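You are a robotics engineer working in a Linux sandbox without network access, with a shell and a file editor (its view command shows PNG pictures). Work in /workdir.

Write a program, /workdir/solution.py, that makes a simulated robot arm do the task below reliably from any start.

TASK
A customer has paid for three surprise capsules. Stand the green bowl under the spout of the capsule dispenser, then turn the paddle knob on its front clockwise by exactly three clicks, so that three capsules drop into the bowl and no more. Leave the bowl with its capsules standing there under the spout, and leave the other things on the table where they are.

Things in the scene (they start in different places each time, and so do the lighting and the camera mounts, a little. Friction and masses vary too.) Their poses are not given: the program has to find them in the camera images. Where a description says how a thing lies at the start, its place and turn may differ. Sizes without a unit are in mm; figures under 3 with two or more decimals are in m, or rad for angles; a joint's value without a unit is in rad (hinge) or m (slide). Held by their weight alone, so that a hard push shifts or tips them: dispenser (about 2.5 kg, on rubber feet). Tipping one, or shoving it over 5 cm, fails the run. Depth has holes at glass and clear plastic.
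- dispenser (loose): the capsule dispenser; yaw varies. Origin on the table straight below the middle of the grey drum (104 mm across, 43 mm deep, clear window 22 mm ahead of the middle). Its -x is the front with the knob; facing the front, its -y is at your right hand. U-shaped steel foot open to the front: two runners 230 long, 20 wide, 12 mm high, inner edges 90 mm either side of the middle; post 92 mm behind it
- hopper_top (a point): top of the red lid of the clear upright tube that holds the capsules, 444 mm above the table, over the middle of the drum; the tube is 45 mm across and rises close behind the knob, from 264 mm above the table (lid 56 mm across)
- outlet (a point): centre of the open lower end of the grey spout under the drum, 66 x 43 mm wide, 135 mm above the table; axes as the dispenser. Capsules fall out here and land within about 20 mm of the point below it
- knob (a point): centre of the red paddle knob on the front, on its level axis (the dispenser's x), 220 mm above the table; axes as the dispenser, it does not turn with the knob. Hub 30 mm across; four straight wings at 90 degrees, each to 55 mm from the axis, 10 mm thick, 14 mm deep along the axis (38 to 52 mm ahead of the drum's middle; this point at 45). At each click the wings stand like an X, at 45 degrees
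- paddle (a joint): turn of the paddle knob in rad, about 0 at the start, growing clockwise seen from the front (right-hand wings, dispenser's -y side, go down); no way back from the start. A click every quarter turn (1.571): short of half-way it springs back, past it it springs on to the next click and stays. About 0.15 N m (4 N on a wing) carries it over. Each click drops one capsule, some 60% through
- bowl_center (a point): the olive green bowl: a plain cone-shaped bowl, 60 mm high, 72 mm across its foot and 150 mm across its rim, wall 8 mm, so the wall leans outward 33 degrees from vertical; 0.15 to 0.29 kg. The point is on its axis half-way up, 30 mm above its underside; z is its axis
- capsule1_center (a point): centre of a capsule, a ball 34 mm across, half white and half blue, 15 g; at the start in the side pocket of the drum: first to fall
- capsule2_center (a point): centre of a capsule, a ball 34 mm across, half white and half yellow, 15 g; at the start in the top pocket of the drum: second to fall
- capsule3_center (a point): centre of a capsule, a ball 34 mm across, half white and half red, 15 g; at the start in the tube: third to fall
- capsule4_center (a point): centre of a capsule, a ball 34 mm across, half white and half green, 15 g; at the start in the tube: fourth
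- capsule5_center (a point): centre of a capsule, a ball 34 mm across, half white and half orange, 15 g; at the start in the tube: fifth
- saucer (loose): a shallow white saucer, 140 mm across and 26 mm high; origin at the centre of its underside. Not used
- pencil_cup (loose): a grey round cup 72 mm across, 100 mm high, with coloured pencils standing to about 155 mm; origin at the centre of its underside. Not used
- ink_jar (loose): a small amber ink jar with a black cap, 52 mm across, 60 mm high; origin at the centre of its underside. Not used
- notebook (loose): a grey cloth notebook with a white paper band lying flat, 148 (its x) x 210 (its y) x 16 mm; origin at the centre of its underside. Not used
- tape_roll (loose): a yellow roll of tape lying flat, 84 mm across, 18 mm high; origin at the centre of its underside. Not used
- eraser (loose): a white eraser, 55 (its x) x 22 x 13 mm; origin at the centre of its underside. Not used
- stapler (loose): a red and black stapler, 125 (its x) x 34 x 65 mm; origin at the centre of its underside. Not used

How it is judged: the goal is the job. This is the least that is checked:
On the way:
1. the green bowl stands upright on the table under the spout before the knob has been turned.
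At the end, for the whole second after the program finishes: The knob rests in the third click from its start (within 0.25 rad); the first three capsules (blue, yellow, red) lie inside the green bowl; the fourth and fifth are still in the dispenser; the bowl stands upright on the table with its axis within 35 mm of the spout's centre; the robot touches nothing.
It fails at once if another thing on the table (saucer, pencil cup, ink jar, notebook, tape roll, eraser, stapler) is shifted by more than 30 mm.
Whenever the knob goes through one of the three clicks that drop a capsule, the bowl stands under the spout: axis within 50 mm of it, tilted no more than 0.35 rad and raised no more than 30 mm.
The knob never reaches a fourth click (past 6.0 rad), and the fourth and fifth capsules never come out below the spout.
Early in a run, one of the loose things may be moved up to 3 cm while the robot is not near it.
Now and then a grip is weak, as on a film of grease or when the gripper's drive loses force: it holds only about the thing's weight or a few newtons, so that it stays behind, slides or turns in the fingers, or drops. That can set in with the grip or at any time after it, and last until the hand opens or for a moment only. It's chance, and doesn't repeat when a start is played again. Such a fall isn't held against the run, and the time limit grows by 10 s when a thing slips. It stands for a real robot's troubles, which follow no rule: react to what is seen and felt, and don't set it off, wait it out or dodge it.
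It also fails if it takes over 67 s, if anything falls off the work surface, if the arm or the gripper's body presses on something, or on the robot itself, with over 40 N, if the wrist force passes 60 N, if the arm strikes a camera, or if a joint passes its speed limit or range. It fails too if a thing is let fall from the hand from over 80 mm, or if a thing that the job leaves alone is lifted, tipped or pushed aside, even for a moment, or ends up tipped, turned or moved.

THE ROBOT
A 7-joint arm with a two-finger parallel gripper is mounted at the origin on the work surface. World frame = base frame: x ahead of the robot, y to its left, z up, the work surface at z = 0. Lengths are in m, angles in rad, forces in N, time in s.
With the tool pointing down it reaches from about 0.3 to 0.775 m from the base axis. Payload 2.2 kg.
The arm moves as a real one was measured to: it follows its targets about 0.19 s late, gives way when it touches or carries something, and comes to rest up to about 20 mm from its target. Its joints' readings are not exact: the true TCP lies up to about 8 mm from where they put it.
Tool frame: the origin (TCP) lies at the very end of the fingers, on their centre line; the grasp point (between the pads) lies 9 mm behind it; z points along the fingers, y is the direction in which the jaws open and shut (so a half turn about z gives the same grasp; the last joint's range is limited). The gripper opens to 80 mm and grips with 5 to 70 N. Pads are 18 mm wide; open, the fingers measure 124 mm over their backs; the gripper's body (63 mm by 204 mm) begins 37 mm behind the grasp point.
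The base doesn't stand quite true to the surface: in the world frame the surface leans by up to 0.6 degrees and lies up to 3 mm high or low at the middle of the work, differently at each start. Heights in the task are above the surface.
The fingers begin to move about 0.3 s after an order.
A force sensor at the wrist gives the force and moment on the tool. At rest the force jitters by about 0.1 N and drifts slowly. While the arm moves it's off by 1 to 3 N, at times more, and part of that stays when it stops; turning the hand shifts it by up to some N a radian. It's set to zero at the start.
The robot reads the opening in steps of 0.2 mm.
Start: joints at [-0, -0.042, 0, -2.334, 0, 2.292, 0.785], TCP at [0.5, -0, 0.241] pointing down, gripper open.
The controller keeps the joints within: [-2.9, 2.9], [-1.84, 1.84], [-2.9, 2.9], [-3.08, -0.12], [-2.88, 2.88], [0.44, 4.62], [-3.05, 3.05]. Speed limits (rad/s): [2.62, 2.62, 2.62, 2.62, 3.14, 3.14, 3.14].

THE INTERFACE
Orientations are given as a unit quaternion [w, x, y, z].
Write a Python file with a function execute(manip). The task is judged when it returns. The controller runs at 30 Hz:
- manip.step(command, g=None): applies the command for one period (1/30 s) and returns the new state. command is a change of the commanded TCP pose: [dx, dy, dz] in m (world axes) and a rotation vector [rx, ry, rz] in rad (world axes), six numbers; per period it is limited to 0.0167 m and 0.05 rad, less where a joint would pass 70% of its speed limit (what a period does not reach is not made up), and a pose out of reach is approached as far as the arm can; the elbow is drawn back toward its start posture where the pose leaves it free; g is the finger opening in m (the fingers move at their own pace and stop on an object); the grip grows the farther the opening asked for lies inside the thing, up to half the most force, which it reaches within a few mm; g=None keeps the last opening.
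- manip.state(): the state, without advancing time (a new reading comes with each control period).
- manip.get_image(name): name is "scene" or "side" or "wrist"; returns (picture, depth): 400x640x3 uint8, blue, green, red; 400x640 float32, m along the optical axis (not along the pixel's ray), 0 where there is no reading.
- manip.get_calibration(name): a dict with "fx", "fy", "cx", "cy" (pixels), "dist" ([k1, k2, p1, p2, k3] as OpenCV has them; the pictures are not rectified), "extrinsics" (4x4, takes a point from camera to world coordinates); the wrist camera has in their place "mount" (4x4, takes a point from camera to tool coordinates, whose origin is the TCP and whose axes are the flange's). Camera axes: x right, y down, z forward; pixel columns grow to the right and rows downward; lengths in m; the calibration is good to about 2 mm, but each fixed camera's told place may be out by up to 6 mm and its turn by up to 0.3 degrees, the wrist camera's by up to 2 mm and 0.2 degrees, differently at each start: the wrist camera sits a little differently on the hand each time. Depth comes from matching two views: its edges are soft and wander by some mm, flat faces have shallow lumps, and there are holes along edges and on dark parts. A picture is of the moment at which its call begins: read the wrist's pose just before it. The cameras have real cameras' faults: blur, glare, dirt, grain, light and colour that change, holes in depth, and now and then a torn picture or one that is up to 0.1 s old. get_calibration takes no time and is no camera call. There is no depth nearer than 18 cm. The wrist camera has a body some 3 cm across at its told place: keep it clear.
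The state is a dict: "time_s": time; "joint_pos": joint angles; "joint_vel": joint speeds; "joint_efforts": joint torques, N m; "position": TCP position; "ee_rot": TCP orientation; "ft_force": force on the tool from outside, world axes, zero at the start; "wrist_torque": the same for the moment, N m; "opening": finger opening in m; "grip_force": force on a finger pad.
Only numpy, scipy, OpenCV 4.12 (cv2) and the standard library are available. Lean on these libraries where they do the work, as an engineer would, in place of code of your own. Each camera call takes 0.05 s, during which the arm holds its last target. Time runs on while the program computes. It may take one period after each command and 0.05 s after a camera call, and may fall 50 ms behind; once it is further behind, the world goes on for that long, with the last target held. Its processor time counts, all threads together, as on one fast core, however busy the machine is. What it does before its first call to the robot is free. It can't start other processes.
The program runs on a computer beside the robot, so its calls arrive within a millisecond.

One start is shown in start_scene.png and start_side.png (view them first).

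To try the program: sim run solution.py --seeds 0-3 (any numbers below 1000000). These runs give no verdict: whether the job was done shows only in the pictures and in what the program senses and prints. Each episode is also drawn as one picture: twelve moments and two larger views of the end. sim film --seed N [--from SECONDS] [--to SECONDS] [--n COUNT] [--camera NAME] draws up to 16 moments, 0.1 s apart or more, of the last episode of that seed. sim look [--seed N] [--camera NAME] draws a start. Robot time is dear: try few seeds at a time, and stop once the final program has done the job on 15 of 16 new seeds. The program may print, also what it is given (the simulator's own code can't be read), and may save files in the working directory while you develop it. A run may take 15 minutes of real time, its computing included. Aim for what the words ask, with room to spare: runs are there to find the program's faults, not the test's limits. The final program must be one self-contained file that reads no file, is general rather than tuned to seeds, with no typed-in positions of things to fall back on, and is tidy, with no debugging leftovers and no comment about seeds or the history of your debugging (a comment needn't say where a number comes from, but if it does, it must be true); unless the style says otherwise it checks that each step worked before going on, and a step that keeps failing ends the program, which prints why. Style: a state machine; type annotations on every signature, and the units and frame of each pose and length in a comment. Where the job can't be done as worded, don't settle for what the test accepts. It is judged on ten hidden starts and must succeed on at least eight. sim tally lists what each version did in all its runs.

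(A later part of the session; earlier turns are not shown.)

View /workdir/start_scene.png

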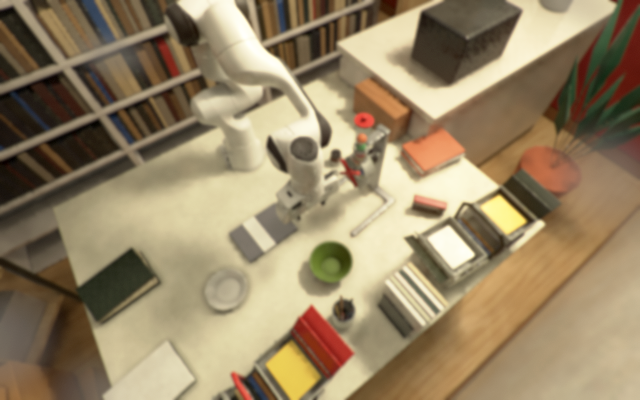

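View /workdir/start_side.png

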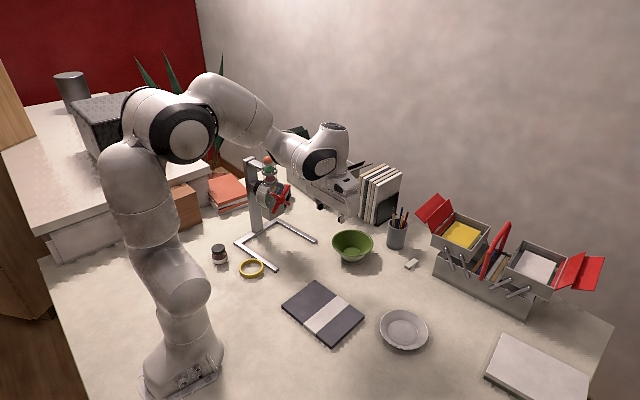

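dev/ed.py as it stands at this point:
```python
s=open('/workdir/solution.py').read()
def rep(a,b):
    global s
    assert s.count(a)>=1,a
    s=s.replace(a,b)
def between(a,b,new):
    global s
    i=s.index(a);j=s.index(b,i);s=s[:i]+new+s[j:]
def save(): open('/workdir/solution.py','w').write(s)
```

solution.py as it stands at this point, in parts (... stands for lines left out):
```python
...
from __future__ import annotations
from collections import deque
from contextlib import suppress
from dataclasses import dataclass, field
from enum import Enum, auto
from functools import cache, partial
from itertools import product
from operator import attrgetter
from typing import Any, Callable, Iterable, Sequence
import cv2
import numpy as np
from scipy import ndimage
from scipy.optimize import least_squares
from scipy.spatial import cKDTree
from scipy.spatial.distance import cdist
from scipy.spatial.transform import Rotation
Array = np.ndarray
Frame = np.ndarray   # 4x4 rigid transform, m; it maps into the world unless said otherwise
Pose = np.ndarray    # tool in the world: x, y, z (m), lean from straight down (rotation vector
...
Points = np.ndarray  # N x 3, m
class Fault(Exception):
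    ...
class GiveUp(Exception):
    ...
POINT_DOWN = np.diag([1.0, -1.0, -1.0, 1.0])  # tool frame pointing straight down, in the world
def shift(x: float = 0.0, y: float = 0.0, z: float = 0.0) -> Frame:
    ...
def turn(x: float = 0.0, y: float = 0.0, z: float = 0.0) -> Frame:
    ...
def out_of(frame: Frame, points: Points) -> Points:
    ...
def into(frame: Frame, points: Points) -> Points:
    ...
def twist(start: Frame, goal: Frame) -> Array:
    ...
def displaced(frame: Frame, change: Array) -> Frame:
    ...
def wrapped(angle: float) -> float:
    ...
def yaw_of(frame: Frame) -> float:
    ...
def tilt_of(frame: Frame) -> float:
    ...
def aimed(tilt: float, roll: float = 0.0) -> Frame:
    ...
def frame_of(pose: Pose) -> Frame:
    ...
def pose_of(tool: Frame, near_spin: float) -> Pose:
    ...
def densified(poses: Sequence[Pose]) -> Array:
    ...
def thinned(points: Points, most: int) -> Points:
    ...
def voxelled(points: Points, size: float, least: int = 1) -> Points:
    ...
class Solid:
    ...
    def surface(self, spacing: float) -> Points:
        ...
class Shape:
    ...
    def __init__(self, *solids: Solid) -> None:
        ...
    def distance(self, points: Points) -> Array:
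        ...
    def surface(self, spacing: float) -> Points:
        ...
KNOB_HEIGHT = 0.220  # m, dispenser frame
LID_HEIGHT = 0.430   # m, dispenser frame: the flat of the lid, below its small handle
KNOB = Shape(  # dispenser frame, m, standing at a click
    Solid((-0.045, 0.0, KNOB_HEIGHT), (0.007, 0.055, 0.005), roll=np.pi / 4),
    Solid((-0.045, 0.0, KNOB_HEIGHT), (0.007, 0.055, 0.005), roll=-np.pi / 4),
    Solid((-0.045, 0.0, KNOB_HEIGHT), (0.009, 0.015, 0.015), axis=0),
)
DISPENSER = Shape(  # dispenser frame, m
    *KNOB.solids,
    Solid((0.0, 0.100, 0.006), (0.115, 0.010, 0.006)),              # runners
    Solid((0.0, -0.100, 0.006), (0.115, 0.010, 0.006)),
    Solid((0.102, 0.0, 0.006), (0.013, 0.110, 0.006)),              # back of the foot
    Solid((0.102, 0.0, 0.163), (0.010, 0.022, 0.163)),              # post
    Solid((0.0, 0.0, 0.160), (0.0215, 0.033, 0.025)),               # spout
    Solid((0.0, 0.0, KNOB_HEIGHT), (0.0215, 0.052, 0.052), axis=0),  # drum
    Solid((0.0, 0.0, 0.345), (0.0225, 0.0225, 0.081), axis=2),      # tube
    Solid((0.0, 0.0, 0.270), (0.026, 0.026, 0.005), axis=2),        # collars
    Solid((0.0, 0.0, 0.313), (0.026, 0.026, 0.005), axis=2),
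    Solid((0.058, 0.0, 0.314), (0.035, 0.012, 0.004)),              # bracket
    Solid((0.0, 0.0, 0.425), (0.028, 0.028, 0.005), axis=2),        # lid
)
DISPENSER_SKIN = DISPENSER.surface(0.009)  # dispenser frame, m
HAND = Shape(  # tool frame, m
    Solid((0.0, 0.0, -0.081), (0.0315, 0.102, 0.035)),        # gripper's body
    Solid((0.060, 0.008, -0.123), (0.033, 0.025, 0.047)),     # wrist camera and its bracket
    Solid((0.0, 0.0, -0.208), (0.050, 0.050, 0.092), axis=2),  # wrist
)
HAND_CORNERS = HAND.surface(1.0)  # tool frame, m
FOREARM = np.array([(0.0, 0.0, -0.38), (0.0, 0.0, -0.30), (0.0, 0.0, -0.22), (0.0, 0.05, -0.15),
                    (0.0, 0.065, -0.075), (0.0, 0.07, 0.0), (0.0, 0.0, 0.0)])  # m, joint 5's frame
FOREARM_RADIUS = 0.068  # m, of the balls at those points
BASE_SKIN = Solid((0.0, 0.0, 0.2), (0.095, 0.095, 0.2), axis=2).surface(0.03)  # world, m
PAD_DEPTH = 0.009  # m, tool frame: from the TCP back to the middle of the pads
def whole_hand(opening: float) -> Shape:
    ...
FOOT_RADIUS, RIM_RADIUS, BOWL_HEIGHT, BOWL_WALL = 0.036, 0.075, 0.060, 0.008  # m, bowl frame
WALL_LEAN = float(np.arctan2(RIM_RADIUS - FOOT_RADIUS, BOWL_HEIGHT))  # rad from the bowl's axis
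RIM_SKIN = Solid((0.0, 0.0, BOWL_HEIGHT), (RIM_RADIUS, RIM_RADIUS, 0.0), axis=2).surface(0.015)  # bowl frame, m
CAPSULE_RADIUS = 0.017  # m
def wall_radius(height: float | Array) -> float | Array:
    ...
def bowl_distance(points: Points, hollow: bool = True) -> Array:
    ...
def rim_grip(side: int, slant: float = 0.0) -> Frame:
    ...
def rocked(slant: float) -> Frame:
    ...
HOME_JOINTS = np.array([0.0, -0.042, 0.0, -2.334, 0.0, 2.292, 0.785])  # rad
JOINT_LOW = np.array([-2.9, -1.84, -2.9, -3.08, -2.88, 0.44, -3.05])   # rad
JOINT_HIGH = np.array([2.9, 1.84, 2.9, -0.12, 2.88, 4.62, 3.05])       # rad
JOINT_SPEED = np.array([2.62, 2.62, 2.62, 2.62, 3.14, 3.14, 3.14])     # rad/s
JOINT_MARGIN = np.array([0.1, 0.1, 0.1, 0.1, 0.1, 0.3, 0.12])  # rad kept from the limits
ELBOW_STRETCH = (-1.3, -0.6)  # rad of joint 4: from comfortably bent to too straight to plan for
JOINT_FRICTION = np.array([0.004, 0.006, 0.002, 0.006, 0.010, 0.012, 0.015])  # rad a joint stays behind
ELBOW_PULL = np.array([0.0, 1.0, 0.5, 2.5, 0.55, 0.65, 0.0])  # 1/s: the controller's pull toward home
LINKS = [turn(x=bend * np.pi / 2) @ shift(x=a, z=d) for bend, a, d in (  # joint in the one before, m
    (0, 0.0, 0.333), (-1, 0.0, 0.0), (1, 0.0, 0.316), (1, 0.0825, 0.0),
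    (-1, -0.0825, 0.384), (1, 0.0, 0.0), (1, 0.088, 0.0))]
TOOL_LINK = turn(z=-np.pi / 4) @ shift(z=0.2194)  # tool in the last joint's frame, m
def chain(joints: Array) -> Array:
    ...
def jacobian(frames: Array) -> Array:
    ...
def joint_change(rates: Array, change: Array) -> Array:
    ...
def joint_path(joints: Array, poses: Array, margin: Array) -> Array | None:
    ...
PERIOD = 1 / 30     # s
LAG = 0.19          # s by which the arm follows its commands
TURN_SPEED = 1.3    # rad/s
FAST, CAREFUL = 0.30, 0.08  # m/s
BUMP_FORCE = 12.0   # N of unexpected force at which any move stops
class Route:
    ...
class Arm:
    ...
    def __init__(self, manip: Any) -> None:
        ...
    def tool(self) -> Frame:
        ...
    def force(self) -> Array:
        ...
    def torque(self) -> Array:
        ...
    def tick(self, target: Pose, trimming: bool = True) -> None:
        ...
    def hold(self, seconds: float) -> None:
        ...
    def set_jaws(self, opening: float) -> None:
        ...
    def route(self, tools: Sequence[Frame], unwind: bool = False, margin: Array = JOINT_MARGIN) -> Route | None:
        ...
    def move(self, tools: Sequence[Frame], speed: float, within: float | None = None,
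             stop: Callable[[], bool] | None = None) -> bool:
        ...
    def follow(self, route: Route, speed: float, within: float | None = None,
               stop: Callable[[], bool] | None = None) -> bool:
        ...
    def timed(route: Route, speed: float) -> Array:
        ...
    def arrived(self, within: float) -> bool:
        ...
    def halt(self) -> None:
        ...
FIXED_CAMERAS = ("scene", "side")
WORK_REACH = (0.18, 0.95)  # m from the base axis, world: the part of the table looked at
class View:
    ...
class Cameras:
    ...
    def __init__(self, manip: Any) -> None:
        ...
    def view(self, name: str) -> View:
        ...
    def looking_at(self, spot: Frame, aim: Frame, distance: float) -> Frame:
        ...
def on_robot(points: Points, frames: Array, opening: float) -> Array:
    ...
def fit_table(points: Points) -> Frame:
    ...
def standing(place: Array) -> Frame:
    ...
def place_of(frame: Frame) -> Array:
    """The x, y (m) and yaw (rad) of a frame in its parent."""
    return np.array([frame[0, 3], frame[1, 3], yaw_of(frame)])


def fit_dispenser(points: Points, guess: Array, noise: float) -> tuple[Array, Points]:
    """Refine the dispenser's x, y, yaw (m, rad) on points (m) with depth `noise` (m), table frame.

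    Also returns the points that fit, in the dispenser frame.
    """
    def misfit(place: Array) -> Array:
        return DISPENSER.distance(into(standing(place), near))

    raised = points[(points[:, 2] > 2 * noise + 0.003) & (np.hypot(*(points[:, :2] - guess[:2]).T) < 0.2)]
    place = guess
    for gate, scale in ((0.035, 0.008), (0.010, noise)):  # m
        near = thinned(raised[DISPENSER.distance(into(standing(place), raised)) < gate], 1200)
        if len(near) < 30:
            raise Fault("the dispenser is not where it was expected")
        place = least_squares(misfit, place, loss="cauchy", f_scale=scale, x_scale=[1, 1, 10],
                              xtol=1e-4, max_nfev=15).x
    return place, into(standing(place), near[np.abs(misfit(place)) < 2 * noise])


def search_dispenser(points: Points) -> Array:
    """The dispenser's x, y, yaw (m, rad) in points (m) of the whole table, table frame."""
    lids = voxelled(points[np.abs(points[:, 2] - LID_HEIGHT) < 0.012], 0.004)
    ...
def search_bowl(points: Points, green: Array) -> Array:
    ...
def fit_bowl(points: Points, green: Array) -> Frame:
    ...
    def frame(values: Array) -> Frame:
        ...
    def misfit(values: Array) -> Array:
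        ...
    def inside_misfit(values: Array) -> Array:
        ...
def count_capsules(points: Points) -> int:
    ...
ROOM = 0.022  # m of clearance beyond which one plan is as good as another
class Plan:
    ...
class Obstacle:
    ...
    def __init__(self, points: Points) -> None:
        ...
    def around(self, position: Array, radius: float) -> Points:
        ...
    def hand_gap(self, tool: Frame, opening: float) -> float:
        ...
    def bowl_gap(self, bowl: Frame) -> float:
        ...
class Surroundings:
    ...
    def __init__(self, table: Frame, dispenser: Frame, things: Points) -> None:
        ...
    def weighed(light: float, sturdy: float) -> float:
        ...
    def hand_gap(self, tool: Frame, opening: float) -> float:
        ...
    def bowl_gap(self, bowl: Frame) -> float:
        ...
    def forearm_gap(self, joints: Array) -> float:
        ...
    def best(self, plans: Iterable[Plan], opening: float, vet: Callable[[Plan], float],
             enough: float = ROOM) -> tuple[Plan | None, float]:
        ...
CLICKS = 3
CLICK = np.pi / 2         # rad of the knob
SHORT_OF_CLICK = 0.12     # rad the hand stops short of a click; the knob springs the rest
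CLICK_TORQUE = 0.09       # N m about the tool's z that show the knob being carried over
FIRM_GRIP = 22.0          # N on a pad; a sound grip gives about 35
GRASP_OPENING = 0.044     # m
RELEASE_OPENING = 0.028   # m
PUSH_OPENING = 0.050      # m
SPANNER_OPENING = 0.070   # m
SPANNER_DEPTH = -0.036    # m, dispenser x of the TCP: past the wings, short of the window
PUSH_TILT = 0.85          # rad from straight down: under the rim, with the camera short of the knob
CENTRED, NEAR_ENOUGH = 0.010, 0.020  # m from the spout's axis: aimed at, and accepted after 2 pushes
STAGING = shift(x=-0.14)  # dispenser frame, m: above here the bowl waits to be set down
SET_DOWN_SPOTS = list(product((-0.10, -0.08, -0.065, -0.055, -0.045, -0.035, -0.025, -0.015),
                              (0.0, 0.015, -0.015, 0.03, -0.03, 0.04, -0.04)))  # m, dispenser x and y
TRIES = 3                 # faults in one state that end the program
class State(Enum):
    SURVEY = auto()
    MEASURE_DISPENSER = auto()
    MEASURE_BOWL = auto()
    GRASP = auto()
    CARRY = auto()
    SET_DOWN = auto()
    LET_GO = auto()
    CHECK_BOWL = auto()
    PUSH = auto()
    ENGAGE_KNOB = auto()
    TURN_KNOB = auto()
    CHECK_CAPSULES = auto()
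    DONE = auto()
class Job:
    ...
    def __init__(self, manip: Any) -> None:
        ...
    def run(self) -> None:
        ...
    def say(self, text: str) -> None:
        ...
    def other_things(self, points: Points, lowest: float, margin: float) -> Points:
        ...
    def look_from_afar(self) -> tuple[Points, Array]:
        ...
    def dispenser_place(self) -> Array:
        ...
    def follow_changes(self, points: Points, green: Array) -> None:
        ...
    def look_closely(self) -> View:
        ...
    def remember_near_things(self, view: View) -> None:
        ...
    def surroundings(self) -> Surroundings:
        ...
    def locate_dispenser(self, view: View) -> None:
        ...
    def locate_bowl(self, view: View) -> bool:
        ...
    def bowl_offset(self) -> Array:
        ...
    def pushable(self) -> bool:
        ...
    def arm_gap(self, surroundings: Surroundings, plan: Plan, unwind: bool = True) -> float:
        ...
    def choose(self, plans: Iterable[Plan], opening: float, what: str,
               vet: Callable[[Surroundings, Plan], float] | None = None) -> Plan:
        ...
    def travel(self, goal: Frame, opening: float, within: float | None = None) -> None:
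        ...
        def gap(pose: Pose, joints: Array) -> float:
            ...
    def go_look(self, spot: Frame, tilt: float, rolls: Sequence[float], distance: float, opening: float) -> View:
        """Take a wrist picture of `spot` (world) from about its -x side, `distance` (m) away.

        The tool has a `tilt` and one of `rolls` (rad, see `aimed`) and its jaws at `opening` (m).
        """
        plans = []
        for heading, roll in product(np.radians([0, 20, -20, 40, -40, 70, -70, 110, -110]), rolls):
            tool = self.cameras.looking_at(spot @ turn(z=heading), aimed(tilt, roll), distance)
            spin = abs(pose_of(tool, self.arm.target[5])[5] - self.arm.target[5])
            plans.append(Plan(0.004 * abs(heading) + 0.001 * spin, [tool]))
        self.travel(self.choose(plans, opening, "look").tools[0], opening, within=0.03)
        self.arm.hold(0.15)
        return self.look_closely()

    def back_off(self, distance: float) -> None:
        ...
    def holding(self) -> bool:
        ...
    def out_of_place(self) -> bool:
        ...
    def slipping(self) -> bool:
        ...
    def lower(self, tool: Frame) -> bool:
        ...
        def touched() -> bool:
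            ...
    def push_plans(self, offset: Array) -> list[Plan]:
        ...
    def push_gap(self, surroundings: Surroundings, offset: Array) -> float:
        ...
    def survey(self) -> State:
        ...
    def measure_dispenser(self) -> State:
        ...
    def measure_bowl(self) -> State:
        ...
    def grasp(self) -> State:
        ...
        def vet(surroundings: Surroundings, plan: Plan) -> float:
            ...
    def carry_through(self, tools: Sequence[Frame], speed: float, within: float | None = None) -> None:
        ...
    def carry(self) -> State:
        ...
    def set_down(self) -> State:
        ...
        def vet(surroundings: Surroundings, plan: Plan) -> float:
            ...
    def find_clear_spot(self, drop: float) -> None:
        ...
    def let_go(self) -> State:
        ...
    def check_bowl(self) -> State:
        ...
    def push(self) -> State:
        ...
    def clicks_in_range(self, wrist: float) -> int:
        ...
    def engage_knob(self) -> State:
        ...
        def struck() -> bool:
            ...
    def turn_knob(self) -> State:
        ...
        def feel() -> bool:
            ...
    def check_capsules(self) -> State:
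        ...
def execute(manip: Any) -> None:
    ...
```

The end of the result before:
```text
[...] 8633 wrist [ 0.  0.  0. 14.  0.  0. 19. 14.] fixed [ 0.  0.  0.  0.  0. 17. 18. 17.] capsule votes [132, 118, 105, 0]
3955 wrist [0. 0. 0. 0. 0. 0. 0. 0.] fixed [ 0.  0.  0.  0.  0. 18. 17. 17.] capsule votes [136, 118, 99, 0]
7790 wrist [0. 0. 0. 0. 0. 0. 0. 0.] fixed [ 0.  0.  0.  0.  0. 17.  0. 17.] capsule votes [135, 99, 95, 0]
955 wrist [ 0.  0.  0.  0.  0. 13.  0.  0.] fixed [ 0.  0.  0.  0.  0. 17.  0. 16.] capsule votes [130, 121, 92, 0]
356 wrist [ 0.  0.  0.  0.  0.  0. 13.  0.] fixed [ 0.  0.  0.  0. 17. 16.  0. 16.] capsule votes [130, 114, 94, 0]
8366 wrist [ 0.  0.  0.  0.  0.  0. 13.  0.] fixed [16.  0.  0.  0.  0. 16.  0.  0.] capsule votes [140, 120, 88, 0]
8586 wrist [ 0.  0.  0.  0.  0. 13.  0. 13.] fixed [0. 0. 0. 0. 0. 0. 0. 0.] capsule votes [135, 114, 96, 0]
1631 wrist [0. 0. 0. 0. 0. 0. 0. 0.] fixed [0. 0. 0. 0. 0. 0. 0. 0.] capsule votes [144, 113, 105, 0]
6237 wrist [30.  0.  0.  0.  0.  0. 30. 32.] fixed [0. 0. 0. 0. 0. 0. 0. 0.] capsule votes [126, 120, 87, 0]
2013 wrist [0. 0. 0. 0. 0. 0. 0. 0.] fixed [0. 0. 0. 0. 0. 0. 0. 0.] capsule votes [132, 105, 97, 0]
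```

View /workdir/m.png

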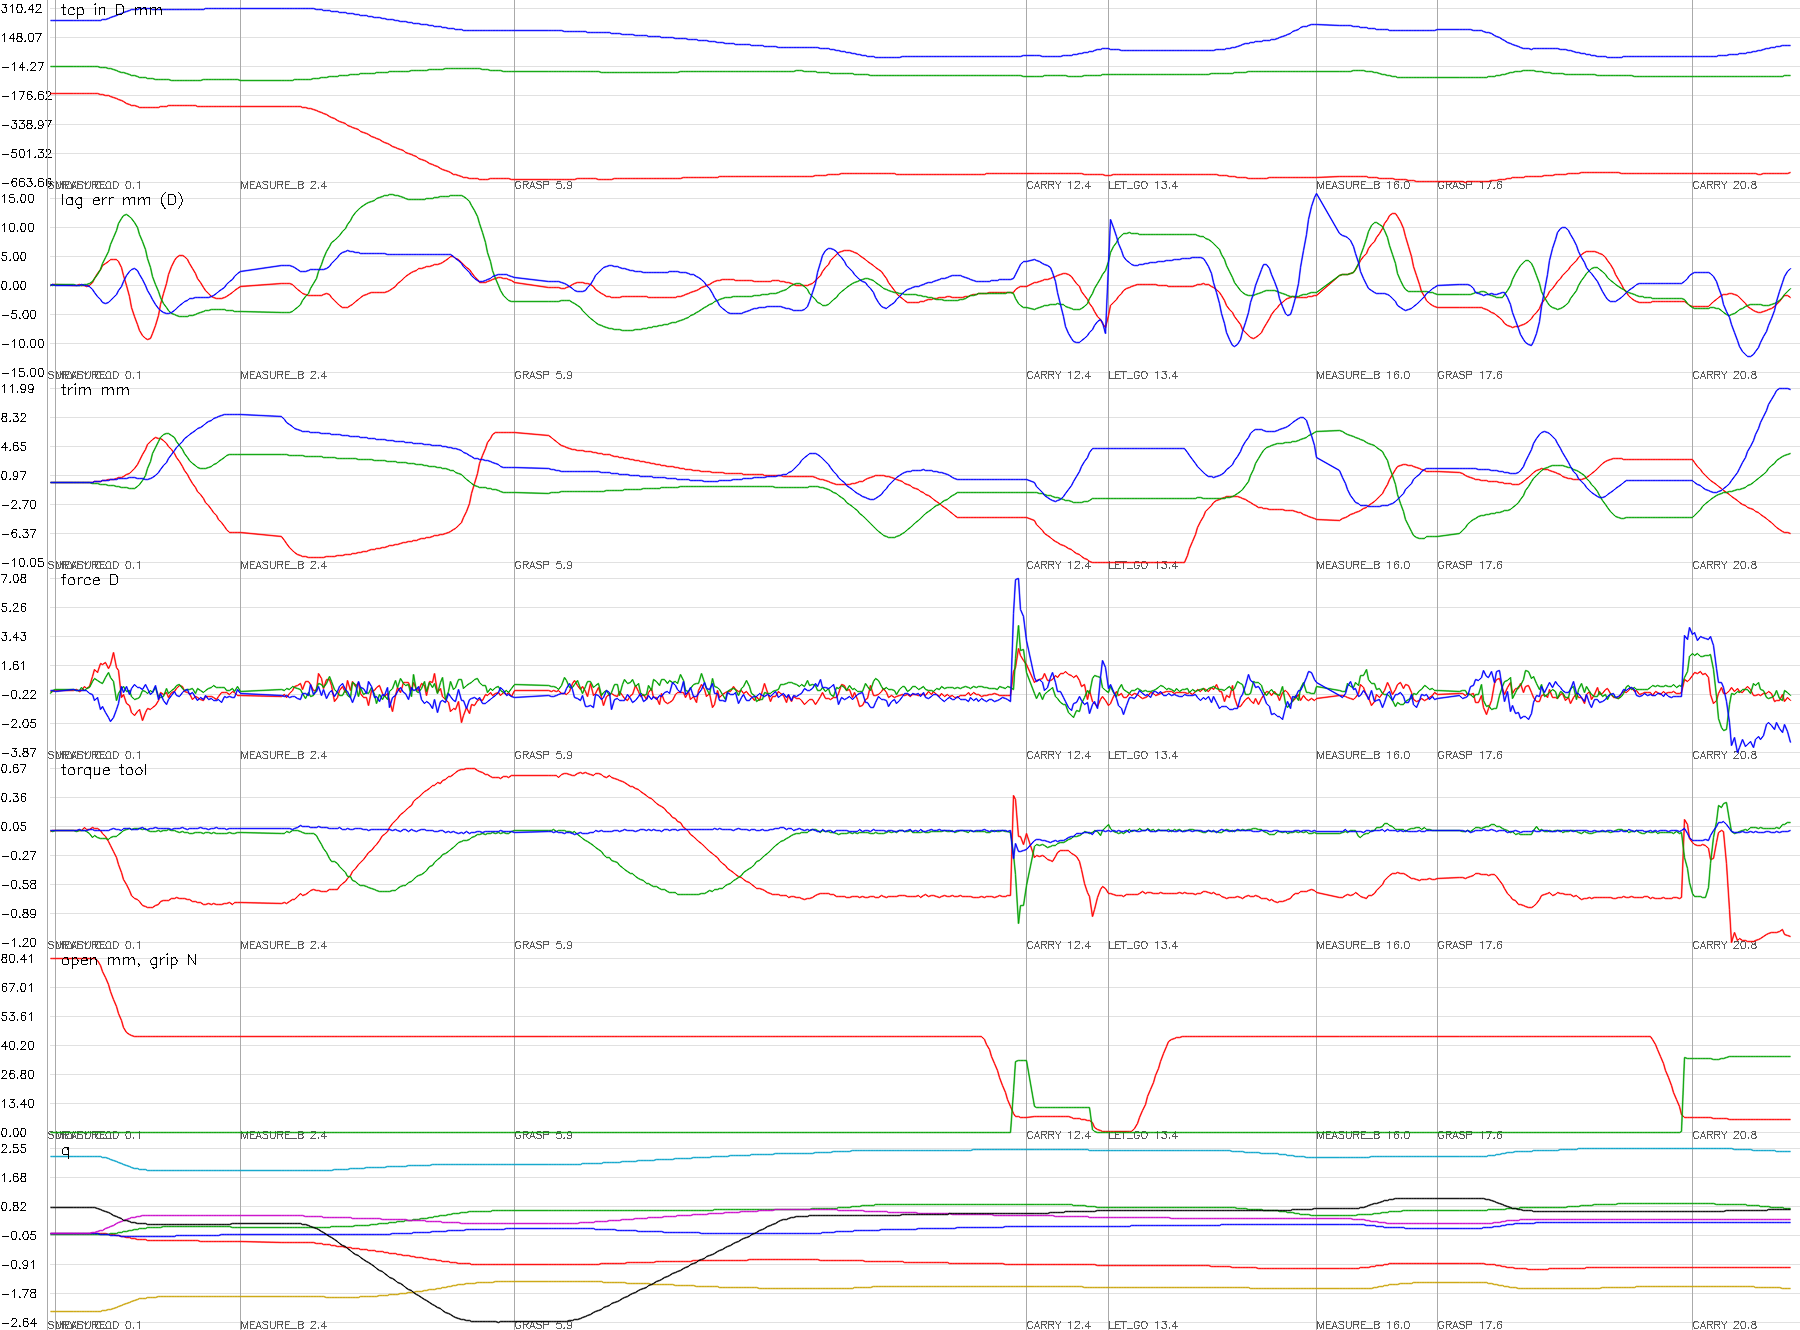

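```bash
cd /workdir/dev; python3 - <<'E'
from ed import *
between('''    raised = points[(points[:, 2] > 2 * noise''','''        if len(near) < 30''','''    raised = points[(points[:, 2] > 2 * noise + 0.003) & (np.hypot(*(points[:, :2] - guess[:2]).T) < 0.2)]
    local = into(standing(guess), raised)
    local = thinned(local[DISPENSER.distance(local) < 0.045], 250)
    slides = np.mgrid[-0.036:0.037:0.006, -0.036:0.037:0.006, 0:1].reshape(3, -1).T  # m, dispenser frame
    support = [np.exp(-(DISPENSER.distance(local - slide) / 0.004) ** 2).sum() for slide in slides]
    place = np.array([*out_of(standing(guess), slides[np.argmax(support)])[:2], guess[2]])
    for gate, scale in ((0.018, 0.005), (0.010, noise)):  # m
        near = thinned(raised[DISPENSER.distance(into(standing(place), raised)) < gate], 1200)
''')
rep('''    Also returns the points that fit, in the dispenser frame.''','''    The guess may be a few cm out.  Also returns the points that fit (m, dispenser frame).''')
rep("0.004 * abs(heading) + 0.001 * spin, [tool]","0.004 * abs(heading) + 0.004 * spin, [tool]")
save()
E
export OMP_NUM_THREADS=1 OPENBLAS_NUM_THREADS=1; python3 cv.py 3115 8633 3955 7790 955 356 8366 8586 1631 6237 2013; python3 mock.py 200 300 > mock.txt; grep -c ok mock.txt;  grep -E "FAIL|fault|clip=[1-9]|t=4[6-9]|t=5|, [2-9]\.[0-9]\)\]|lim=0.0[0-5]" mock.txt
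```

```bash
cd /workdir; sed -n '/^# -* state machine/,$p' solution.py | head -c 29500
```

```text
3115 wrist [0. 0. 0. 0. 0. 0. 0. 0.] fixed [0. 0. 0. 0. 0. 0. 0. 0.] capsule votes [126, 119, 106, 0]
8633 wrist [0. 0. 0. 0. 0. 0. 0. 0.] fixed [0. 0. 0. 0. 0. 0. 0. 0.] capsule votes [132, 118, 105, 0]
3955 wrist [0. 0. 0. 0. 0. 0. 0. 0.] fixed [0. 0. 0. 0. 0. 0. 0. 0.] capsule votes [136, 118, 99, 0]
7790 wrist [0. 0. 0. 0. 0. 0. 0. 0.] fixed [0. 0. 0. 0. 0. 0. 0. 0.] capsule votes [135, 99, 95, 0]
955 wrist [0. 0. 0. 0. 0. 0. 0. 0.] fixed [0. 0. 0. 0. 0. 0. 0. 0.] capsule votes [130, 121, 92, 0]
356 wrist [0. 0. 0. 0. 0. 0. 0. 0.] fixed [0. 0. 0. 0. 0. 0. 0. 0.] capsule votes [130, 114, 94, 0]
8366 wrist [0. 0. 0. 0. 0. 0. 0. 0.] fixed [0. 0. 0. 0. 0. 0. 0. 0.] capsule votes [140, 120, 88, 0]
8586 wrist [0. 0. 0. 0. 0. 0. 0. 0.] fixed [0. 0. 0. 0. 0. 0. 0. 0.] capsule votes [135, 114, 96, 0]
1631 wrist [0. 0. 0. 0. 0. 0. 0. 0.] fixed [0. 0. 0. 0. 0. 0. 0. 0.] capsule votes [144, 113, 105, 0]
6237 wrist [0. 0. 0. 0. 0. 0. 0. 0.] fixed [0. 0. 0. 0. 0. 0. 0. 0.] capsule votes [126, 120, 87, 0]
2013 wrist [0. 0. 0. 0. 0. 0. 0. 0.] fixed [0. 0. 0. 0. 0. 0. 0. 0.] capsule votes [132, 105, 97, 0]
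98
215 FAIL GRASP failed 3 times: there is no room to grasp the bowl t=10 d=[0.6  0.12],135 tape=[0.21 0.16] lim=0.75 clip=0 eng=0 [] ['fault: there is no room to grasp the bowl']
220 ok t=47 d=[0.6  0.15],127 tape=[0.15 0.16] lim=0.38 clip=0 eng=2 [(([-0.055,  0.04 ]), (-0.7), 0.9)] ['only 0 mm of room to set the bowl down', 'only 2 mm of room to reach the knob']
226 ok t=40 d=[0.55 0.28],131 tape=[-0.04  0.26] lim=0.11 clip=0 eng=1 [(([-0.065,  0.03 ]), (-1.05), 2.8)] ['only 10 mm of room to push the bowl', 'only 9 mm of room to reach the knob']
256 FAIL CHECK_CAPSULES failed 3 times: there is no clear way to the next pose t=47 d=[0.56 0.35],135 tape=[-0.02  0.26] lim=0.60 clip=0 eng=3 [(([-0.035,  0.04 ]), (-0.7), 0.5)] ['only 2 mm of room to set the bowl down', 'only 3 mm of room to push the bowl', 'only 6 mm of room to reach the knob', 'only 7 mm of room to reach the knob', 'fault: there is no clear way to the next pose']
```

```text
# ----------------------------------------------------------------------------- state machine

CLICKS = 3
CLICK = np.pi / 2         # rad of the knob
SHORT_OF_CLICK = 0.12     # rad the hand stops short of a click; the knob springs the rest
CLICK_TORQUE = 0.09       # N m about the tool's z that show the knob being carried over
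FIRM_GRIP = 22.0          # N on a pad; a sound grip gives about 35
GRASP_OPENING = 0.044     # m
RELEASE_OPENING = 0.028   # m
PUSH_OPENING = 0.050      # m
SPANNER_OPENING = 0.070   # m
SPANNER_DEPTH = -0.036    # m, dispenser x of the TCP: past the wings, short of the window
PUSH_TILT = 0.85          # rad from straight down: under the rim, with the camera short of the knob
CENTRED, NEAR_ENOUGH = 0.010, 0.020  # m from the spout's axis: aimed at, and accepted after 2 pushes
STAGING = shift(x=-0.14)  # dispenser frame, m: above here the bowl waits to be set down
SET_DOWN_SPOTS = list(product((-0.10, -0.08, -0.065, -0.055, -0.045, -0.035, -0.025, -0.015),
                              (0.0, 0.015, -0.015, 0.03, -0.03, 0.04, -0.04)))  # m, dispenser x and y
TRIES = 3                 # faults in one state that end the program


class State(Enum):
    SURVEY = auto()
    MEASURE_DISPENSER = auto()
    MEASURE_BOWL = auto()
    GRASP = auto()
    CARRY = auto()
    SET_DOWN = auto()
    LET_GO = auto()
    CHECK_BOWL = auto()
    PUSH = auto()
    ENGAGE_KNOB = auto()
    TURN_KNOB = auto()
    CHECK_CAPSULES = auto()
    DONE = auto()


class Job:
    """One method for each state; each checks its own result and returns the next state."""

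    def __init__(self, manip: Any) -> None:
        self.arm = Arm(manip)
        self.cameras = Cameras(manip)
        self.table = np.eye(4)       # table frame in the world, from the latest wrist picture
        self.dispenser = np.eye(4)   # dispenser frame in the world
        self.bowl = np.eye(4)        # bowl frame in the world
        self.far_shifts = np.zeros((2, 3))   # m, table frame: make each fixed camera agree with the wrist's
        self.far_things = np.zeros((0, 3))   # m, table frame: other things, in the fixed cameras
        self.near_things = np.zeros((0, 3))  # m, table frame: other things, in the wrist camera
        self.side = 1                # where the camera is in the present rim grip
        self.grip_opening = 0.0      # m, narrowest opening in the present grip
        self.pushes = 0
        self.clicks = 0

    def run(self) -> None:
        """Step through the states until the job is done or a state keeps failing."""
        states: dict[State, tuple[Callable[[], State], State]] = {  # action, and where a fault leads
            State.SURVEY: (self.survey, State.SURVEY),
            State.MEASURE_DISPENSER: (self.measure_dispenser, State.SURVEY),
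            State.MEASURE_BOWL: (self.measure_bowl, State.MEASURE_BOWL),
            State.GRASP: (self.grasp, State.LET_GO),
            State.CARRY: (self.carry, State.LET_GO),
            State.SET_DOWN: (self.set_down, State.LET_GO),
            State.LET_GO: (self.let_go, State.LET_GO),
            State.CHECK_BOWL: (self.check_bowl, State.MEASURE_BOWL),
            State.PUSH: (self.push, State.CHECK_BOWL),
            State.ENGAGE_KNOB: (self.engage_knob, State.CHECK_BOWL),
            State.TURN_KNOB: (self.turn_knob, State.CHECK_CAPSULES),
            State.CHECK_CAPSULES: (self.check_capsules, State.CHECK_CAPSULES),
        }
        faults = dict.fromkeys(State, 0)
        state = State.SURVEY
        while state is not State.DONE:
            self.say(state.name)
            action, recovery = states[state]
            try:
                state = action()
            except Fault as fault:
                faults[state] += 1
                if faults[state] >= TRIES:
                    raise GiveUp(f"{state.name} failed {TRIES} times: {fault}") from fault
                self.say(f"  fault: {fault}")
                state = recovery

    def say(self, text: str) -> None:
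        """Print with the time."""
        print(f"{self.arm.state['time_s']:5.1f} s  {text}")

    # ---- what is known of the table

    def other_things(self, points: Points, lowest: float, margin: float) -> Points:
        """The points (m, table frame) over `lowest` (m) and `margin` (m) off bowl and dispenser."""
        points = points[(points[:, 2] > lowest) & (points[:, 2] < 0.3)]
        world = out_of(self.table, points)
        local = into(self.dispenser, world)
        under_drum = (np.abs(local[:, 1]) < 0.085) & (local[:, 0] > -0.075) & (local[:, 0] < 0.14) & (local[:, 2] > 0.07)
        return points[(DISPENSER.distance(local) > margin) & ~under_drum
                      & (bowl_distance(into(self.bowl, world), hollow=False) > margin + 0.004)]

    def look_from_afar(self) -> tuple[Points, Array]:
        """The points (m, table frame) in both fixed cameras, and which of them are green."""
        views = [self.cameras.view(name) for name in FIXED_CAMERAS]
        return (np.vstack([view.points + offset for view, offset in zip(views, self.far_shifts)]),
                np.concatenate([view.green for view in views]))

    def dispenser_place(self) -> Array:
        """The dispenser's x, y (m) and yaw (rad) in the table frame."""
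        return place_of(np.linalg.inv(self.table) @ self.dispenser)

    def follow_changes(self, points: Points, green: Array) -> None:
        """Update the dispenser and the other things from fixed-camera points (m, table frame)."""
        known = self.dispenser_place()
        place, _ = fit_dispenser(points, known, 0.004)
        if np.hypot(*(place - known)[:2]) > 0.010 or abs(place[2] - known[2]) > 0.1:
            self.say(f"  the dispenser has been moved by {1000 * np.hypot(*(place - known)[:2]):.0f} mm")
            self.dispenser = self.table @ standing(place)
        things = self.other_things(points[~green], 0.012, 0.016)
        self.far_things = voxelled(np.vstack([self.far_things, things]), 0.010)

    def look_closely(self) -> View:
        """A wrist picture, which also tells where the table is for the arm in this posture."""
        view = self.cameras.view("wrist")
        self.table = view.table
        return view

    def remember_near_things(self, view: View) -> None:
        """Add the other things in a wrist picture to the map."""
        things = self.other_things(voxelled(view.points[~view.green], 0.004, least=2), 0.007, 0.007)
        self.near_things = voxelled(np.vstack([things, self.near_things]), 0.005)

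    def surroundings(self) -> Surroundings:
        """Everything to keep clear of; the wrist camera's points replace the coarser ones near them."""
        far = self.far_things
        if len(self.near_things):
            far = far[cKDTree(self.near_things).query(far, distance_upper_bound=0.015)[0] > 0.015]
        things = np.vstack([self.near_things, far])
        pencils = voxelled(things[np.abs(things[:, 2] - 0.095) < 0.015], 0.015) + [0.0, 0.0, 0.06]  # too thin to see
        return Surroundings(self.table, self.dispenser, out_of(self.table, np.vstack([things, pencils])))

    def locate_dispenser(self, view: View) -> None:
        """Fit the dispenser to a wrist picture, which must show its knob."""
        place, fitting = fit_dispenser(view.points, self.dispenser_place(), 0.0015)
        if len(fitting) < 200 or np.sum(KNOB.distance(fitting) < 0.003) < 12:
            raise Fault("the wrist camera does not show the dispenser clearly")
        self.dispenser = view.table @ standing(place)

    def locate_bowl(self, view: View) -> bool:
        """Fit the bowl to a wrist picture, near where it is expected; whether it stands upright on the table."""
        world = out_of(view.table, view.points)
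        near = (np.linalg.norm(world - self.bowl[:3, 3], axis=1) < 0.2) & (view.points[:, 2] > 0.004)
        near[near] = DISPENSER.distance(into(self.dispenser, world[near])) > 0.005
        bowl = fit_bowl(view.points[near], view.green[near])
        upright = tilt_of(bowl) < 0.07 and abs(bowl[2, 3]) < 0.005
        middle = out_of(bowl, np.array([0.0, 0.0, BOWL_HEIGHT / 2]))  # m, table frame
        self.bowl = view.table @ (shift(*middle[:2]) if upright else bowl)
        return upright

    def bowl_offset(self) -> Array:
        """The bowl's x, y (m) in the dispenser frame."""
        return into(self.dispenser, self.bowl[:3, 3])[:2]

    def pushable(self) -> bool:
        """Whether the bowl is between the runners with a clear way to be pushed under the spout."""
        x, y = self.bowl_offset()
        if np.hypot(x, y) < NEAR_ENOUGH:
            return True
        if not -0.14 < x < 0.01 or abs(y) > 0.055:
            return False
        return self.push_gap(self.surroundings(), np.array([x, y])) >= 0.0

    # ---- shared moves

    def arm_gap(self, surroundings: Surroundings, plan: Plan, unwind: bool = True) -> float:
        """Clearance (m) of the forearm in a plan, counted less if the arm must stretch or cannot reach."""
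        route = self.arm.route(plan.tools, unwind)
        if route is None:
            return -np.inf
        elbow = route.joints[len(route.joints) // 3:, 3].max()  # rad
        return min(surroundings.forearm_gap(route.joints[-1]), np.interp(elbow, ELBOW_STRETCH, (ROOM, -0.001)))

    def choose(self, plans: Iterable[Plan], opening: float, what: str,
               vet: Callable[[Surroundings, Plan], float] | None = None) -> Plan:
        """The best plan within reach with the jaws at `opening` (m)."""
        surroundings = self.surroundings()
        plan, gap = surroundings.best(plans, opening, partial(vet or self.arm_gap, surroundings))
        if plan is None:
            raise Fault(f"there is no room to {what}")
        if gap < ROOM / 2:
            self.say(f"  only {1000 * gap:.0f} mm of room to {what}")
        return plan

    def travel(self, goal: Frame, opening: float, within: float | None = None) -> None:
        """Go to a tool frame (world), bending the way up or back from the dispenser if need be."""
        def gap(pose: Pose, joints: Array) -> float:
            tool = frame_of(pose)
            return min(surroundings.hand_gap(tool, opening), rim.hand_gap(tool, opening),
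                       surroundings.forearm_gap(joints))

        self.arm.jaws = opening
        surroundings, rim = self.surroundings(), Obstacle(out_of(self.bowl, RIM_SKIN))
        direct = self.arm.route([goal], unwind=True)
        if direct is None:
            raise Fault("the arm cannot reach the next pose")
        wanted = min(gap(direct.poses[i], direct.joints[i]) for i in (0, -1)) - 0.002  # m
        middle = frame_of((direct.poses[0] + direct.poses[-1]) / 2)
        best, best_gap = direct, -np.inf
        for up, back in ((0.0, 0.0), (0.05, 0.0), (0.0, 0.05), (0.05, 0.05), (0.12, 0.0), (0.0, 0.1), (0.12, 0.1)):  # m
            bend = shift(*(-back * self.dispenser[:3, 0] + [0.0, 0.0, up]))
            route = self.arm.route([bend @ middle, goal]) if up or back else direct
            least = -np.inf if route is None else min(map(gap, route.poses, route.joints))
            if least > best_gap:
                best, best_gap = route, least
            if least >= wanted:
                break
        if best_gap < min(wanted, 0.0):
            raise Fault("there is no clear way to the next pose")
        self.arm.follow(best, FAST, within)

    def go_look(self, spot: Frame, tilt: float, rolls: Sequence[float], distance: float, opening: float) -> View:
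        """Take a wrist picture of `spot` (world) from about its -x side, `distance` (m) away.

        The tool has a `tilt` and one of `rolls` (rad, see `aimed`) and its jaws at `opening` (m).
        """
        plans = []
        for heading, roll in product(np.radians([0, 20, -20, 40, -40, 70, -70, 110, -110]), rolls):
            tool = self.cameras.looking_at(spot @ turn(z=heading), aimed(tilt, roll), distance)
            spin = abs(pose_of(tool, self.arm.target[5])[5] - self.arm.target[5])
            plans.append(Plan(0.004 * abs(heading) + 0.004 * spin, [tool]))
        self.travel(self.choose(plans, opening, "look").tools[0], opening, within=0.03)
        self.arm.hold(0.15)
        return self.look_closely()

    def back_off(self, distance: float) -> None:
        """Draw the fingers back along themselves by a distance (m)."""
        self.arm.move([frame_of(self.arm.target) @ shift(z=-distance)], 0.15)

    def holding(self) -> bool:
        """Whether the bowl's wall is between the pads."""
        return 0.004 < self.arm.state["opening"] < 0.022 and self.arm.state["grip_force"] > 0.5

    def out_of_place(self) -> bool:
        """Whether the bowl has left the fingers or has turned and pries them apart."""
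        self.grip_opening = min(self.grip_opening, self.arm.state["opening"])
        return not self.holding() or self.arm.state["opening"] > self.grip_opening + 0.002

    def slipping(self) -> bool:
        """Whether the bowl is out of place in the fingers or is pinched only weakly."""
        return self.out_of_place() or self.arm.state["grip_force"] < FIRM_GRIP

    def lower(self, tool: Frame) -> bool:
        """Move the hand slowly toward a lower tool frame (world); whether the bowl touched down."""
        def touched() -> bool:
            return self.arm.force[2] - hanging > 3.5 or not self.holding()

        hanging = self.arm.force[2]  # N
        return not self.arm.move([tool], 0.03, 0.005, touched)

    def push_plans(self, offset: Array) -> list[Plan]:
        """Ways to push the bowl from its x, y (m, dispenser frame) to under the spout."""
        straight = np.arctan2(-offset[1], -offset[0])  # rad, dispenser frame
        line = self.dispenser @ turn(z=straight)       # its x axis runs through the bowl to the spout
        distance = np.hypot(*offset)                   # m
        plans = []
        for skew, tilt, height in product((0.0, 0.2, -0.2, 0.35, -0.35), (PUSH_TILT, 0.7), (0.034, 0.042)):  # rad, rad, m
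            behind = wall_radius(height) - 0.005  # m from the bowl's axis when both fingertips touch it
            pusher = turn(z=skew) @ shift(-behind, 0.0, height) @ aimed(tilt)  # tool, bowl frame
            start, end = line @ shift(x=-distance) @ pusher, line @ pusher
            clear = shift(*-0.015 * (line @ turn(z=skew))[:3, 0]) @ start
            cost = 0.015 * abs(skew) + 0.02 * (PUSH_TILT - tilt) + 0.2 * (height - 0.034)
            plans.append(Plan(cost, [clear @ shift(z=-0.05), clear, start, line @ shift(x=-distance / 2) @ pusher, end],
                              [line @ shift(x=-share * distance) for share in (0.75, 0.5, 0.25, 0.0)]))
        return plans

    def push_gap(self, surroundings: Surroundings, offset: Array) -> float:
        """Clearance (m), up to half of ROOM, of the best push from the bowl's x, y (m, dispenser frame)."""
        vet = partial(self.arm_gap, surroundings)
        return surroundings.best(self.push_plans(offset), PUSH_OPENING, vet, ROOM / 2)[1]

    # ---- states

    def survey(self) -> State:
        """Find the dispenser, the bowl and the other things in the fixed cameras."""
        self.arm.hold(0.1)
        points, green = self.look_from_afar()
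        self.dispenser = self.table @ standing(search_dispenser(points))
        self.bowl = self.table @ shift(*search_bowl(points, green))
        self.follow_changes(points, green)
        return State.MEASURE_DISPENSER

    def measure_dispenser(self) -> State:
        """Measure the dispenser and what lies before it with the wrist camera."""
        view = self.go_look(self.dispenser @ shift(x=-0.08), 0.52, (CLICK, -CLICK), 0.47, GRASP_OPENING)
        self.locate_dispenser(view)
        place = self.dispenser_place()
        for offset, name in zip(self.far_shifts, FIXED_CAMERAS):
            with suppress(Fault):  # the arm may hide the dispenser from this camera
                seen, fitting = fit_dispenser(self.cameras.view(name).points, place, 0.004)
                if len(fitting) > 100:
                    offset[:2] = (place - seen)[:2]
        points, green = self.look_from_afar()
        self.bowl = self.table @ shift(*search_bowl(points, green))
        self.far_things = self.far_things[self.far_things[:, 2] > 0.07]  # the low ones are seen afresh
        self.follow_changes(points, green)
        self.remember_near_things(view)
        return State.MEASURE_BOWL

    def measure_bowl(self) -> State:
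        """Measure the bowl and what lies around it from close by, just before it is grasped."""
        self.bowl = self.table @ shift(*search_bowl(*self.look_from_afar()))
        spot = self.bowl @ turn(z=yaw_of(self.dispenser)) @ shift(x=-0.025)
        view = self.go_look(spot, 0.35, (CLICK, -CLICK), 0.31, GRASP_OPENING)
        upright = self.locate_bowl(view)
        if tilt_of(self.bowl) > 0.7:
            raise Fault("the bowl has fallen over")
        self.far_things = self.other_things(self.far_things, 0.0, 0.016)
        self.near_things = self.other_things(self.near_things, 0.0, 0.007)
        self.remember_near_things(view)
        self.follow_changes(*self.look_from_afar())
        return State.CHECK_BOWL if upright and self.pushable() else State.GRASP

    def grasp(self) -> State:
        """Pinch the bowl's wall where the hand has room, from the dispenser's front if possible."""
        def vet(surroundings: Surroundings, plan: Plan) -> float:
            onward = self.arm.route(plan.tools + [self.dispenser @ STAGING @ rim_grip(plan.side)], unwind=True)
            if onward is None or abs(onward.joints[-1, 6]) > 2.0:  # rad: the wrist needs room to swing the bowl
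                return -np.inf
            return self.arm_gap(surroundings, plan)

        plans = []
        for heading, side, slant in product(np.radians(np.arange(-165, 181, 15)), (1, -1), (0.1, 0.2, 0.3)):
            facing = self.bowl @ turn(z=yaw_of(self.dispenser) - yaw_of(self.bowl) + heading)
            tool = facing @ rim_grip(side, slant)
            spin = abs(pose_of(tool, self.arm.target[5])[5] - self.arm.target[5])
            cost = 0.002 * abs(heading) + 0.001 * spin + 0.03 * slant
            plans.append(Plan(cost, [tool @ shift(z=-0.06), tool], side=side))
        plan = self.choose(plans, GRASP_OPENING, "grasp the bowl", vet)
        self.side = plan.side
        self.travel(plan.tools[0], GRASP_OPENING)
        self.arm.move(plan.tools[1:], CAREFUL, within=0.003)
        self.arm.set_jaws(0.0)
        self.grip_opening = self.arm.state["opening"]
        if self.slipping():
            raise Fault("the fingers have no firm hold on the bowl")
        return State.CARRY

    def carry_through(self, tools: Sequence[Frame], speed: float, within: float | None = None) -> None:
        """Move through tool frames (world) with the bowl, stopping if the grip gives way."""
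        if not self.arm.move(tools, speed, within, self.slipping):
            raise Fault("the bowl slipped")

    def carry(self) -> State:
        """Lift the bowl no higher than needed and bring it before the dispenser, over bare table if possible."""
        grip = rim_grip(self.side)
        start = np.linalg.inv(self.table) @ frame_of(self.arm.target) @ np.linalg.inv(grip)  # bowl, table frame
        front = np.linalg.inv(self.table) @ self.dispenser @ STAGING  # table frame
        things = self.surroundings().light
        share = np.linspace(0.0, 1.0, 13)[:, None]
        plans = []
        for back, bend, swing in product((0.0, 0.04), (0.0, 0.06, -0.06, 0.12, -0.12, 0.18, -0.18),
                                         (0.0, 0.5, -0.5)):  # m, m, rad
            first, last = place_of(start @ shift(x=-back)), place_of(front @ turn(z=swing))
            last[2] = first[2] + wrapped(last[2] - first[2])
            places = first + share * (last - first) + bend * np.sin(np.pi * share) * [*front[:2, 1], 0.0]
            below = [self.table @ standing(place) for place in places]  # bowl frames on the table
            over_things = np.mean([things.bowl_gap(bowl) < 0.0 for bowl in below])
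            cost = 0.05 * back + 0.015 * abs(bend) + 0.004 * abs(swing) + 0.012 * over_things
            for height in (0.05, 0.07, 0.10, 0.14, 0.19):  # m
                raised = shift(z=height) @ rocked(0.1)
                bowls = [bowl @ raised for bowl in below]
                plans.append(Plan(cost + 0.1 * height, [bowl @ grip for bowl in bowls], bowls))
        plan = self.choose(plans, BOWL_WALL, "carry the bowl", partial(self.arm_gap, unwind=False))
        self.carry_through(plan.tools[:1], CAREFUL)
        self.carry_through(plan.tools[1:], 0.25, within=0.02)
        self.bowl = plan.bowls[-1]
        return State.SET_DOWN

    def set_down(self) -> State:
        """Set the bowl down between the runners, where hand and bowl fit and it can be pushed on."""
        def vet(surroundings: Surroundings, plan: Plan) -> float:
            spot = tuple(np.round(into(self.dispenser, plan.bowls[-1][:3, 3])[:2], 4))
            if spot not in push_gaps:
                push_gaps[spot] = 2 * self.push_gap(surroundings, np.array(spot))
            if push_gaps[spot] < 0.0:
                return -np.inf
            return min(push_gaps[spot], self.arm_gap(surroundings, plan, unwind=False))

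        self.follow_changes(*self.look_from_afar())
        push_gaps: dict[tuple[float, ...], float] = {}  # m of clearance, by the bowl's x, y (m, dispenser frame)
        grip = rim_grip(self.side)
        here = frame_of(self.arm.target) @ np.linalg.inv(grip)  # bowl frame
        slope = np.array([-np.tan(WALL_LEAN), 0.0, 1.0])  # the way down runs parallel to the gripped wall
        plans = []
        for swing, slant in product((0.0, 0.35, -0.35, 0.7, -0.7, 1.05, -1.05, 1.3, -1.3), (0.0, 0.1, 0.2)):  # rad
            way = [turn(z=swing) @ shift(*up * slope) @ rocked(slant) for up in (0.05, 0.025, 0.0)]  # m
            for x, y in SET_DOWN_SPOTS:
                if -x * np.cos(swing) - y * np.sin(swing) > 0.025:  # else the hand is under the spout
                    flat = self.dispenser @ shift(x, y)
                    bowls = [flat @ step for step in way]
                    cost = 0.04 * np.hypot(x, y) + 0.1 * abs(y) + 0.003 * abs(swing) + 0.01 * abs(slant - 0.1)
                    bowls.insert(0, displaced(here, twist(here, bowls[0]) / 2))
                    plans.append(Plan(cost, [bowl @ grip for bowl in bowls], bowls + [flat]))
        plan = self.choose(plans, RELEASE_OPENING, "set the bowl down", vet)
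        self.carry_through(plan.tools[:2], 0.12, within=0.007)
        if not self.lower(displaced(plan.tools[3], twist(plan.tools[2], plan.tools[3]) / 2)):
            self.say("  no touchdown was felt; the next picture will show where the bowl is")
        self.arm.set_jaws(RELEASE_OPENING)
        self.bowl = plan.bowls[-1]
        self.back_off(0.05)
        self.pushes = 0
        return State.CHECK_BOWL

    def find_clear_spot(self, drop: float) -> None:
        """Take the held bowl to the nearest place where it can be lowered by `drop` (m) onto bare table."""
        here, bowl_in_tool = frame_of(self.arm.target), np.linalg.inv(rim_grip(self.side))
        plans = []
        for distance, heading in product((0.0, 0.04, 0.08, 0.12), np.arange(8) * np.pi / 4):  # m, rad
            over = shift(distance * np.cos(heading), distance * np.sin(heading)) @ here
            tools = [over, shift(z=-drop) @ over]
            plans.append(Plan(0.15 * distance, tools, [tool @ bowl_in_tool for tool in tools]))
        plan = self.choose(plans, GRASP_OPENING, "put the bowl down", partial(self.arm_gap, unwind=False))
        self.arm.move(plan.tools[:1], 0.15, 0.02, self.out_of_place)

    def let_go(self) -> State:
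        """After a failed grasp or a slip: put down what is still held and start over with the bowl."""
        drop = into(self.table, self.arm.tool[:3, 3])[2] - rim_grip(self.side)[2, 3]  # m the bowl is up
        if drop > 0.025 and not self.out_of_place():
            with suppress(Fault):  # with no clear spot near by, the bowl goes down where it is
                self.find_clear_spot(drop)
        if drop > 0.005 and self.holding():
            self.lower(shift(z=-drop - 0.005) @ frame_of(self.arm.target))
        self.arm.set_jaws(GRASP_OPENING)
        self.back_off(0.06)
        self.arm.move([shift(z=0.08) @ frame_of(self.arm.target)], FAST, within=0.03)
        return State.MEASURE_BOWL

    def check_bowl(self) -> State:
        """See bowl and dispenser in one picture and decide whether the bowl is under the spout."""
        view = self.go_look(self.dispenser @ shift(-0.035, 0.0, 0.03), PUSH_TILT, (0.0,), 0.42, PUSH_OPENING)
        self.locate_dispenser(view)
        if not self.locate_bowl(view):
            raise Fault("the bowl does not stand upright on the table")
        x, y = self.bowl_offset()
        self.say(f"  the bowl is {-1000 * x:.0f} mm short of the spout and {1000 * y:.0f} mm to its left")
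        if np.hypot(x, y) < (CENTRED if self.pushes < 2 and x < -abs(y) / 2 else NEAR_ENOUGH):
            return State.ENGAGE_KNOB
        if not self.pushable():
            raise Fault("the bowl cannot be pushed under the spout from where it is")
        if self.pushes >= 2 + TRIES:
            raise GiveUp("pushing does not bring the bowl under the spout")
        return State.PUSH

    def push(self) -> State:
        """Push the bowl under the spout with two spread fingertips, which keep it on course."""
        plan = self.choose(self.push_plans(self.bowl_offset()), PUSH_OPENING, "push the bowl")
        self.pushes += 1
        self.travel(plan.tools[0], PUSH_OPENING)
        try:
            self.arm.move(plan.tools[1:2], CAREFUL)
            self.arm.move(plan.tools[2:], 0.05, within=0.003)
            self.bowl = plan.bowls[-1]
        finally:
            self.back_off(0.05)
        return State.CHECK_BOWL

    def clicks_in_range(self, wrist: float) -> int:
        """How many clicks the last joint has room for from an angle (rad)."""
        return int((JOINT_HIGH[6] - JOINT_MARGIN[6] + SHORT_OF_CLICK - wrist) // CLICK)

    def engage_knob(self) -> State:
        """Slide the open fingers into two opposite gaps between the wings."""
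        def struck() -> bool:
            return (unloaded - self.arm.force) @ self.dispenser[:3, 0] > 4.0

        hub = self.dispenser @ shift(SPANNER_DEPTH, 0.0, KNOB_HEIGHT)
        plans = []
        for roll in (0.0, -CLICK, CLICK, 2 * CLICK):
            for pitch, heading in ((0.05, 0.0), (0.15, 0.0), (0.1, 0.15), (0.1, -0.15), (0.25, 0.0)):  # rad
                tool = hub @ turn(z=heading) @ aimed(np.pi / 2 - pitch, roll)
                tools = [tool @ shift(z=-0.05), tool]
                route = self.arm.route(tools, unwind=True)
                if route is not None:
                    missing = max(CLICKS - self.clicks - self.clicks_in_range(route.joints[-1, 6] + 0.03), 0)
                    spin = abs(route.joints[-1, 6] - route.joints[0, 6])  # rad
                    plans.append(Plan(0.004 * missing + 0.001 * spin + 0.03 * (pitch + abs(heading)), tools))
        plan = self.choose(plans, SPANNER_OPENING, "reach the knob")
        self.travel(plan.tools[0], SPANNER_OPENING, within=0.005)
        unloaded = self.arm.force
        if not self.arm.move(plan.tools[1:], 0.04, 0.002, struck):
            if into(hub, self.arm.tool[:3, 3])[0] < -0.008:
                self.back_off(0.05)
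                raise Fault("the fingers struck the knob")
            self.back_off(0.005)
        return State.TURN_KNOB

    def turn_knob(self) -> State:
        """Roll the hand a quarter turn at a time; each must be felt as a click."""
        def feel() -> bool:
            felt.append((unloaded - self.arm.torque) @ axis)
            return felt[-1] > 0.8

        engaged = frame_of(self.arm.target)
        axis = engaged[:3, 2]  # world
        try:
            for stroke in range(min(CLICKS - self.clicks, self.clicks_in_range(self.arm.state["joint_pos"][6]))):
                unloaded, felt = self.arm.torque, []
                if not self.arm.move([engaged @ turn(z=(stroke + 1) * CLICK - SHORT_OF_CLICK)], CAREFUL, 0.01, feel):
                    raise GiveUp("the knob is jammed")
                peak = max(felt) - max(felt[-1], 0.0)  # N m: a click rises and falls again
                self.say(f"  quarter turn against {peak:.2f} N m")
                if peak < CLICK_TORQUE:
                    raise Fault("no click was felt")
                self.clicks += 1
        finally:
            self.back_off(0.05)
        return State.CHECK_CAPSULES if self.clicks == CLICKS else State.ENGAGE_KNOB

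    def check_capsules(self) -> State:
        """Count the capsules in the bowl and see that it still stands under the spout."""
        view = self.go_look(self.dispenser @ shift(-0.01, 0.0, 0.03), 0.52, (CLICK, -CLICK), 0.42, PUSH_OPENING)
        self.locate_dispenser(view)
        upright = self.locate_bowl(view)
        offset = np.hypot(*self.bowl_offset())  # m
        capsules = count_capsules(into(self.bowl, out_of(view.table, view.points)))
        self.say(f"  {self.clicks} clicks felt, {capsules} capsules in the bowl, {1000 * offset:.0f} mm off the spout")
        self.clicks = max(self.clicks, capsules)
        if self.clicks < CLICKS:
            return State.CHECK_BOWL
        if capsules != CLICKS or not upright or offset > NEAR_ENOUGH + 0.005:
```

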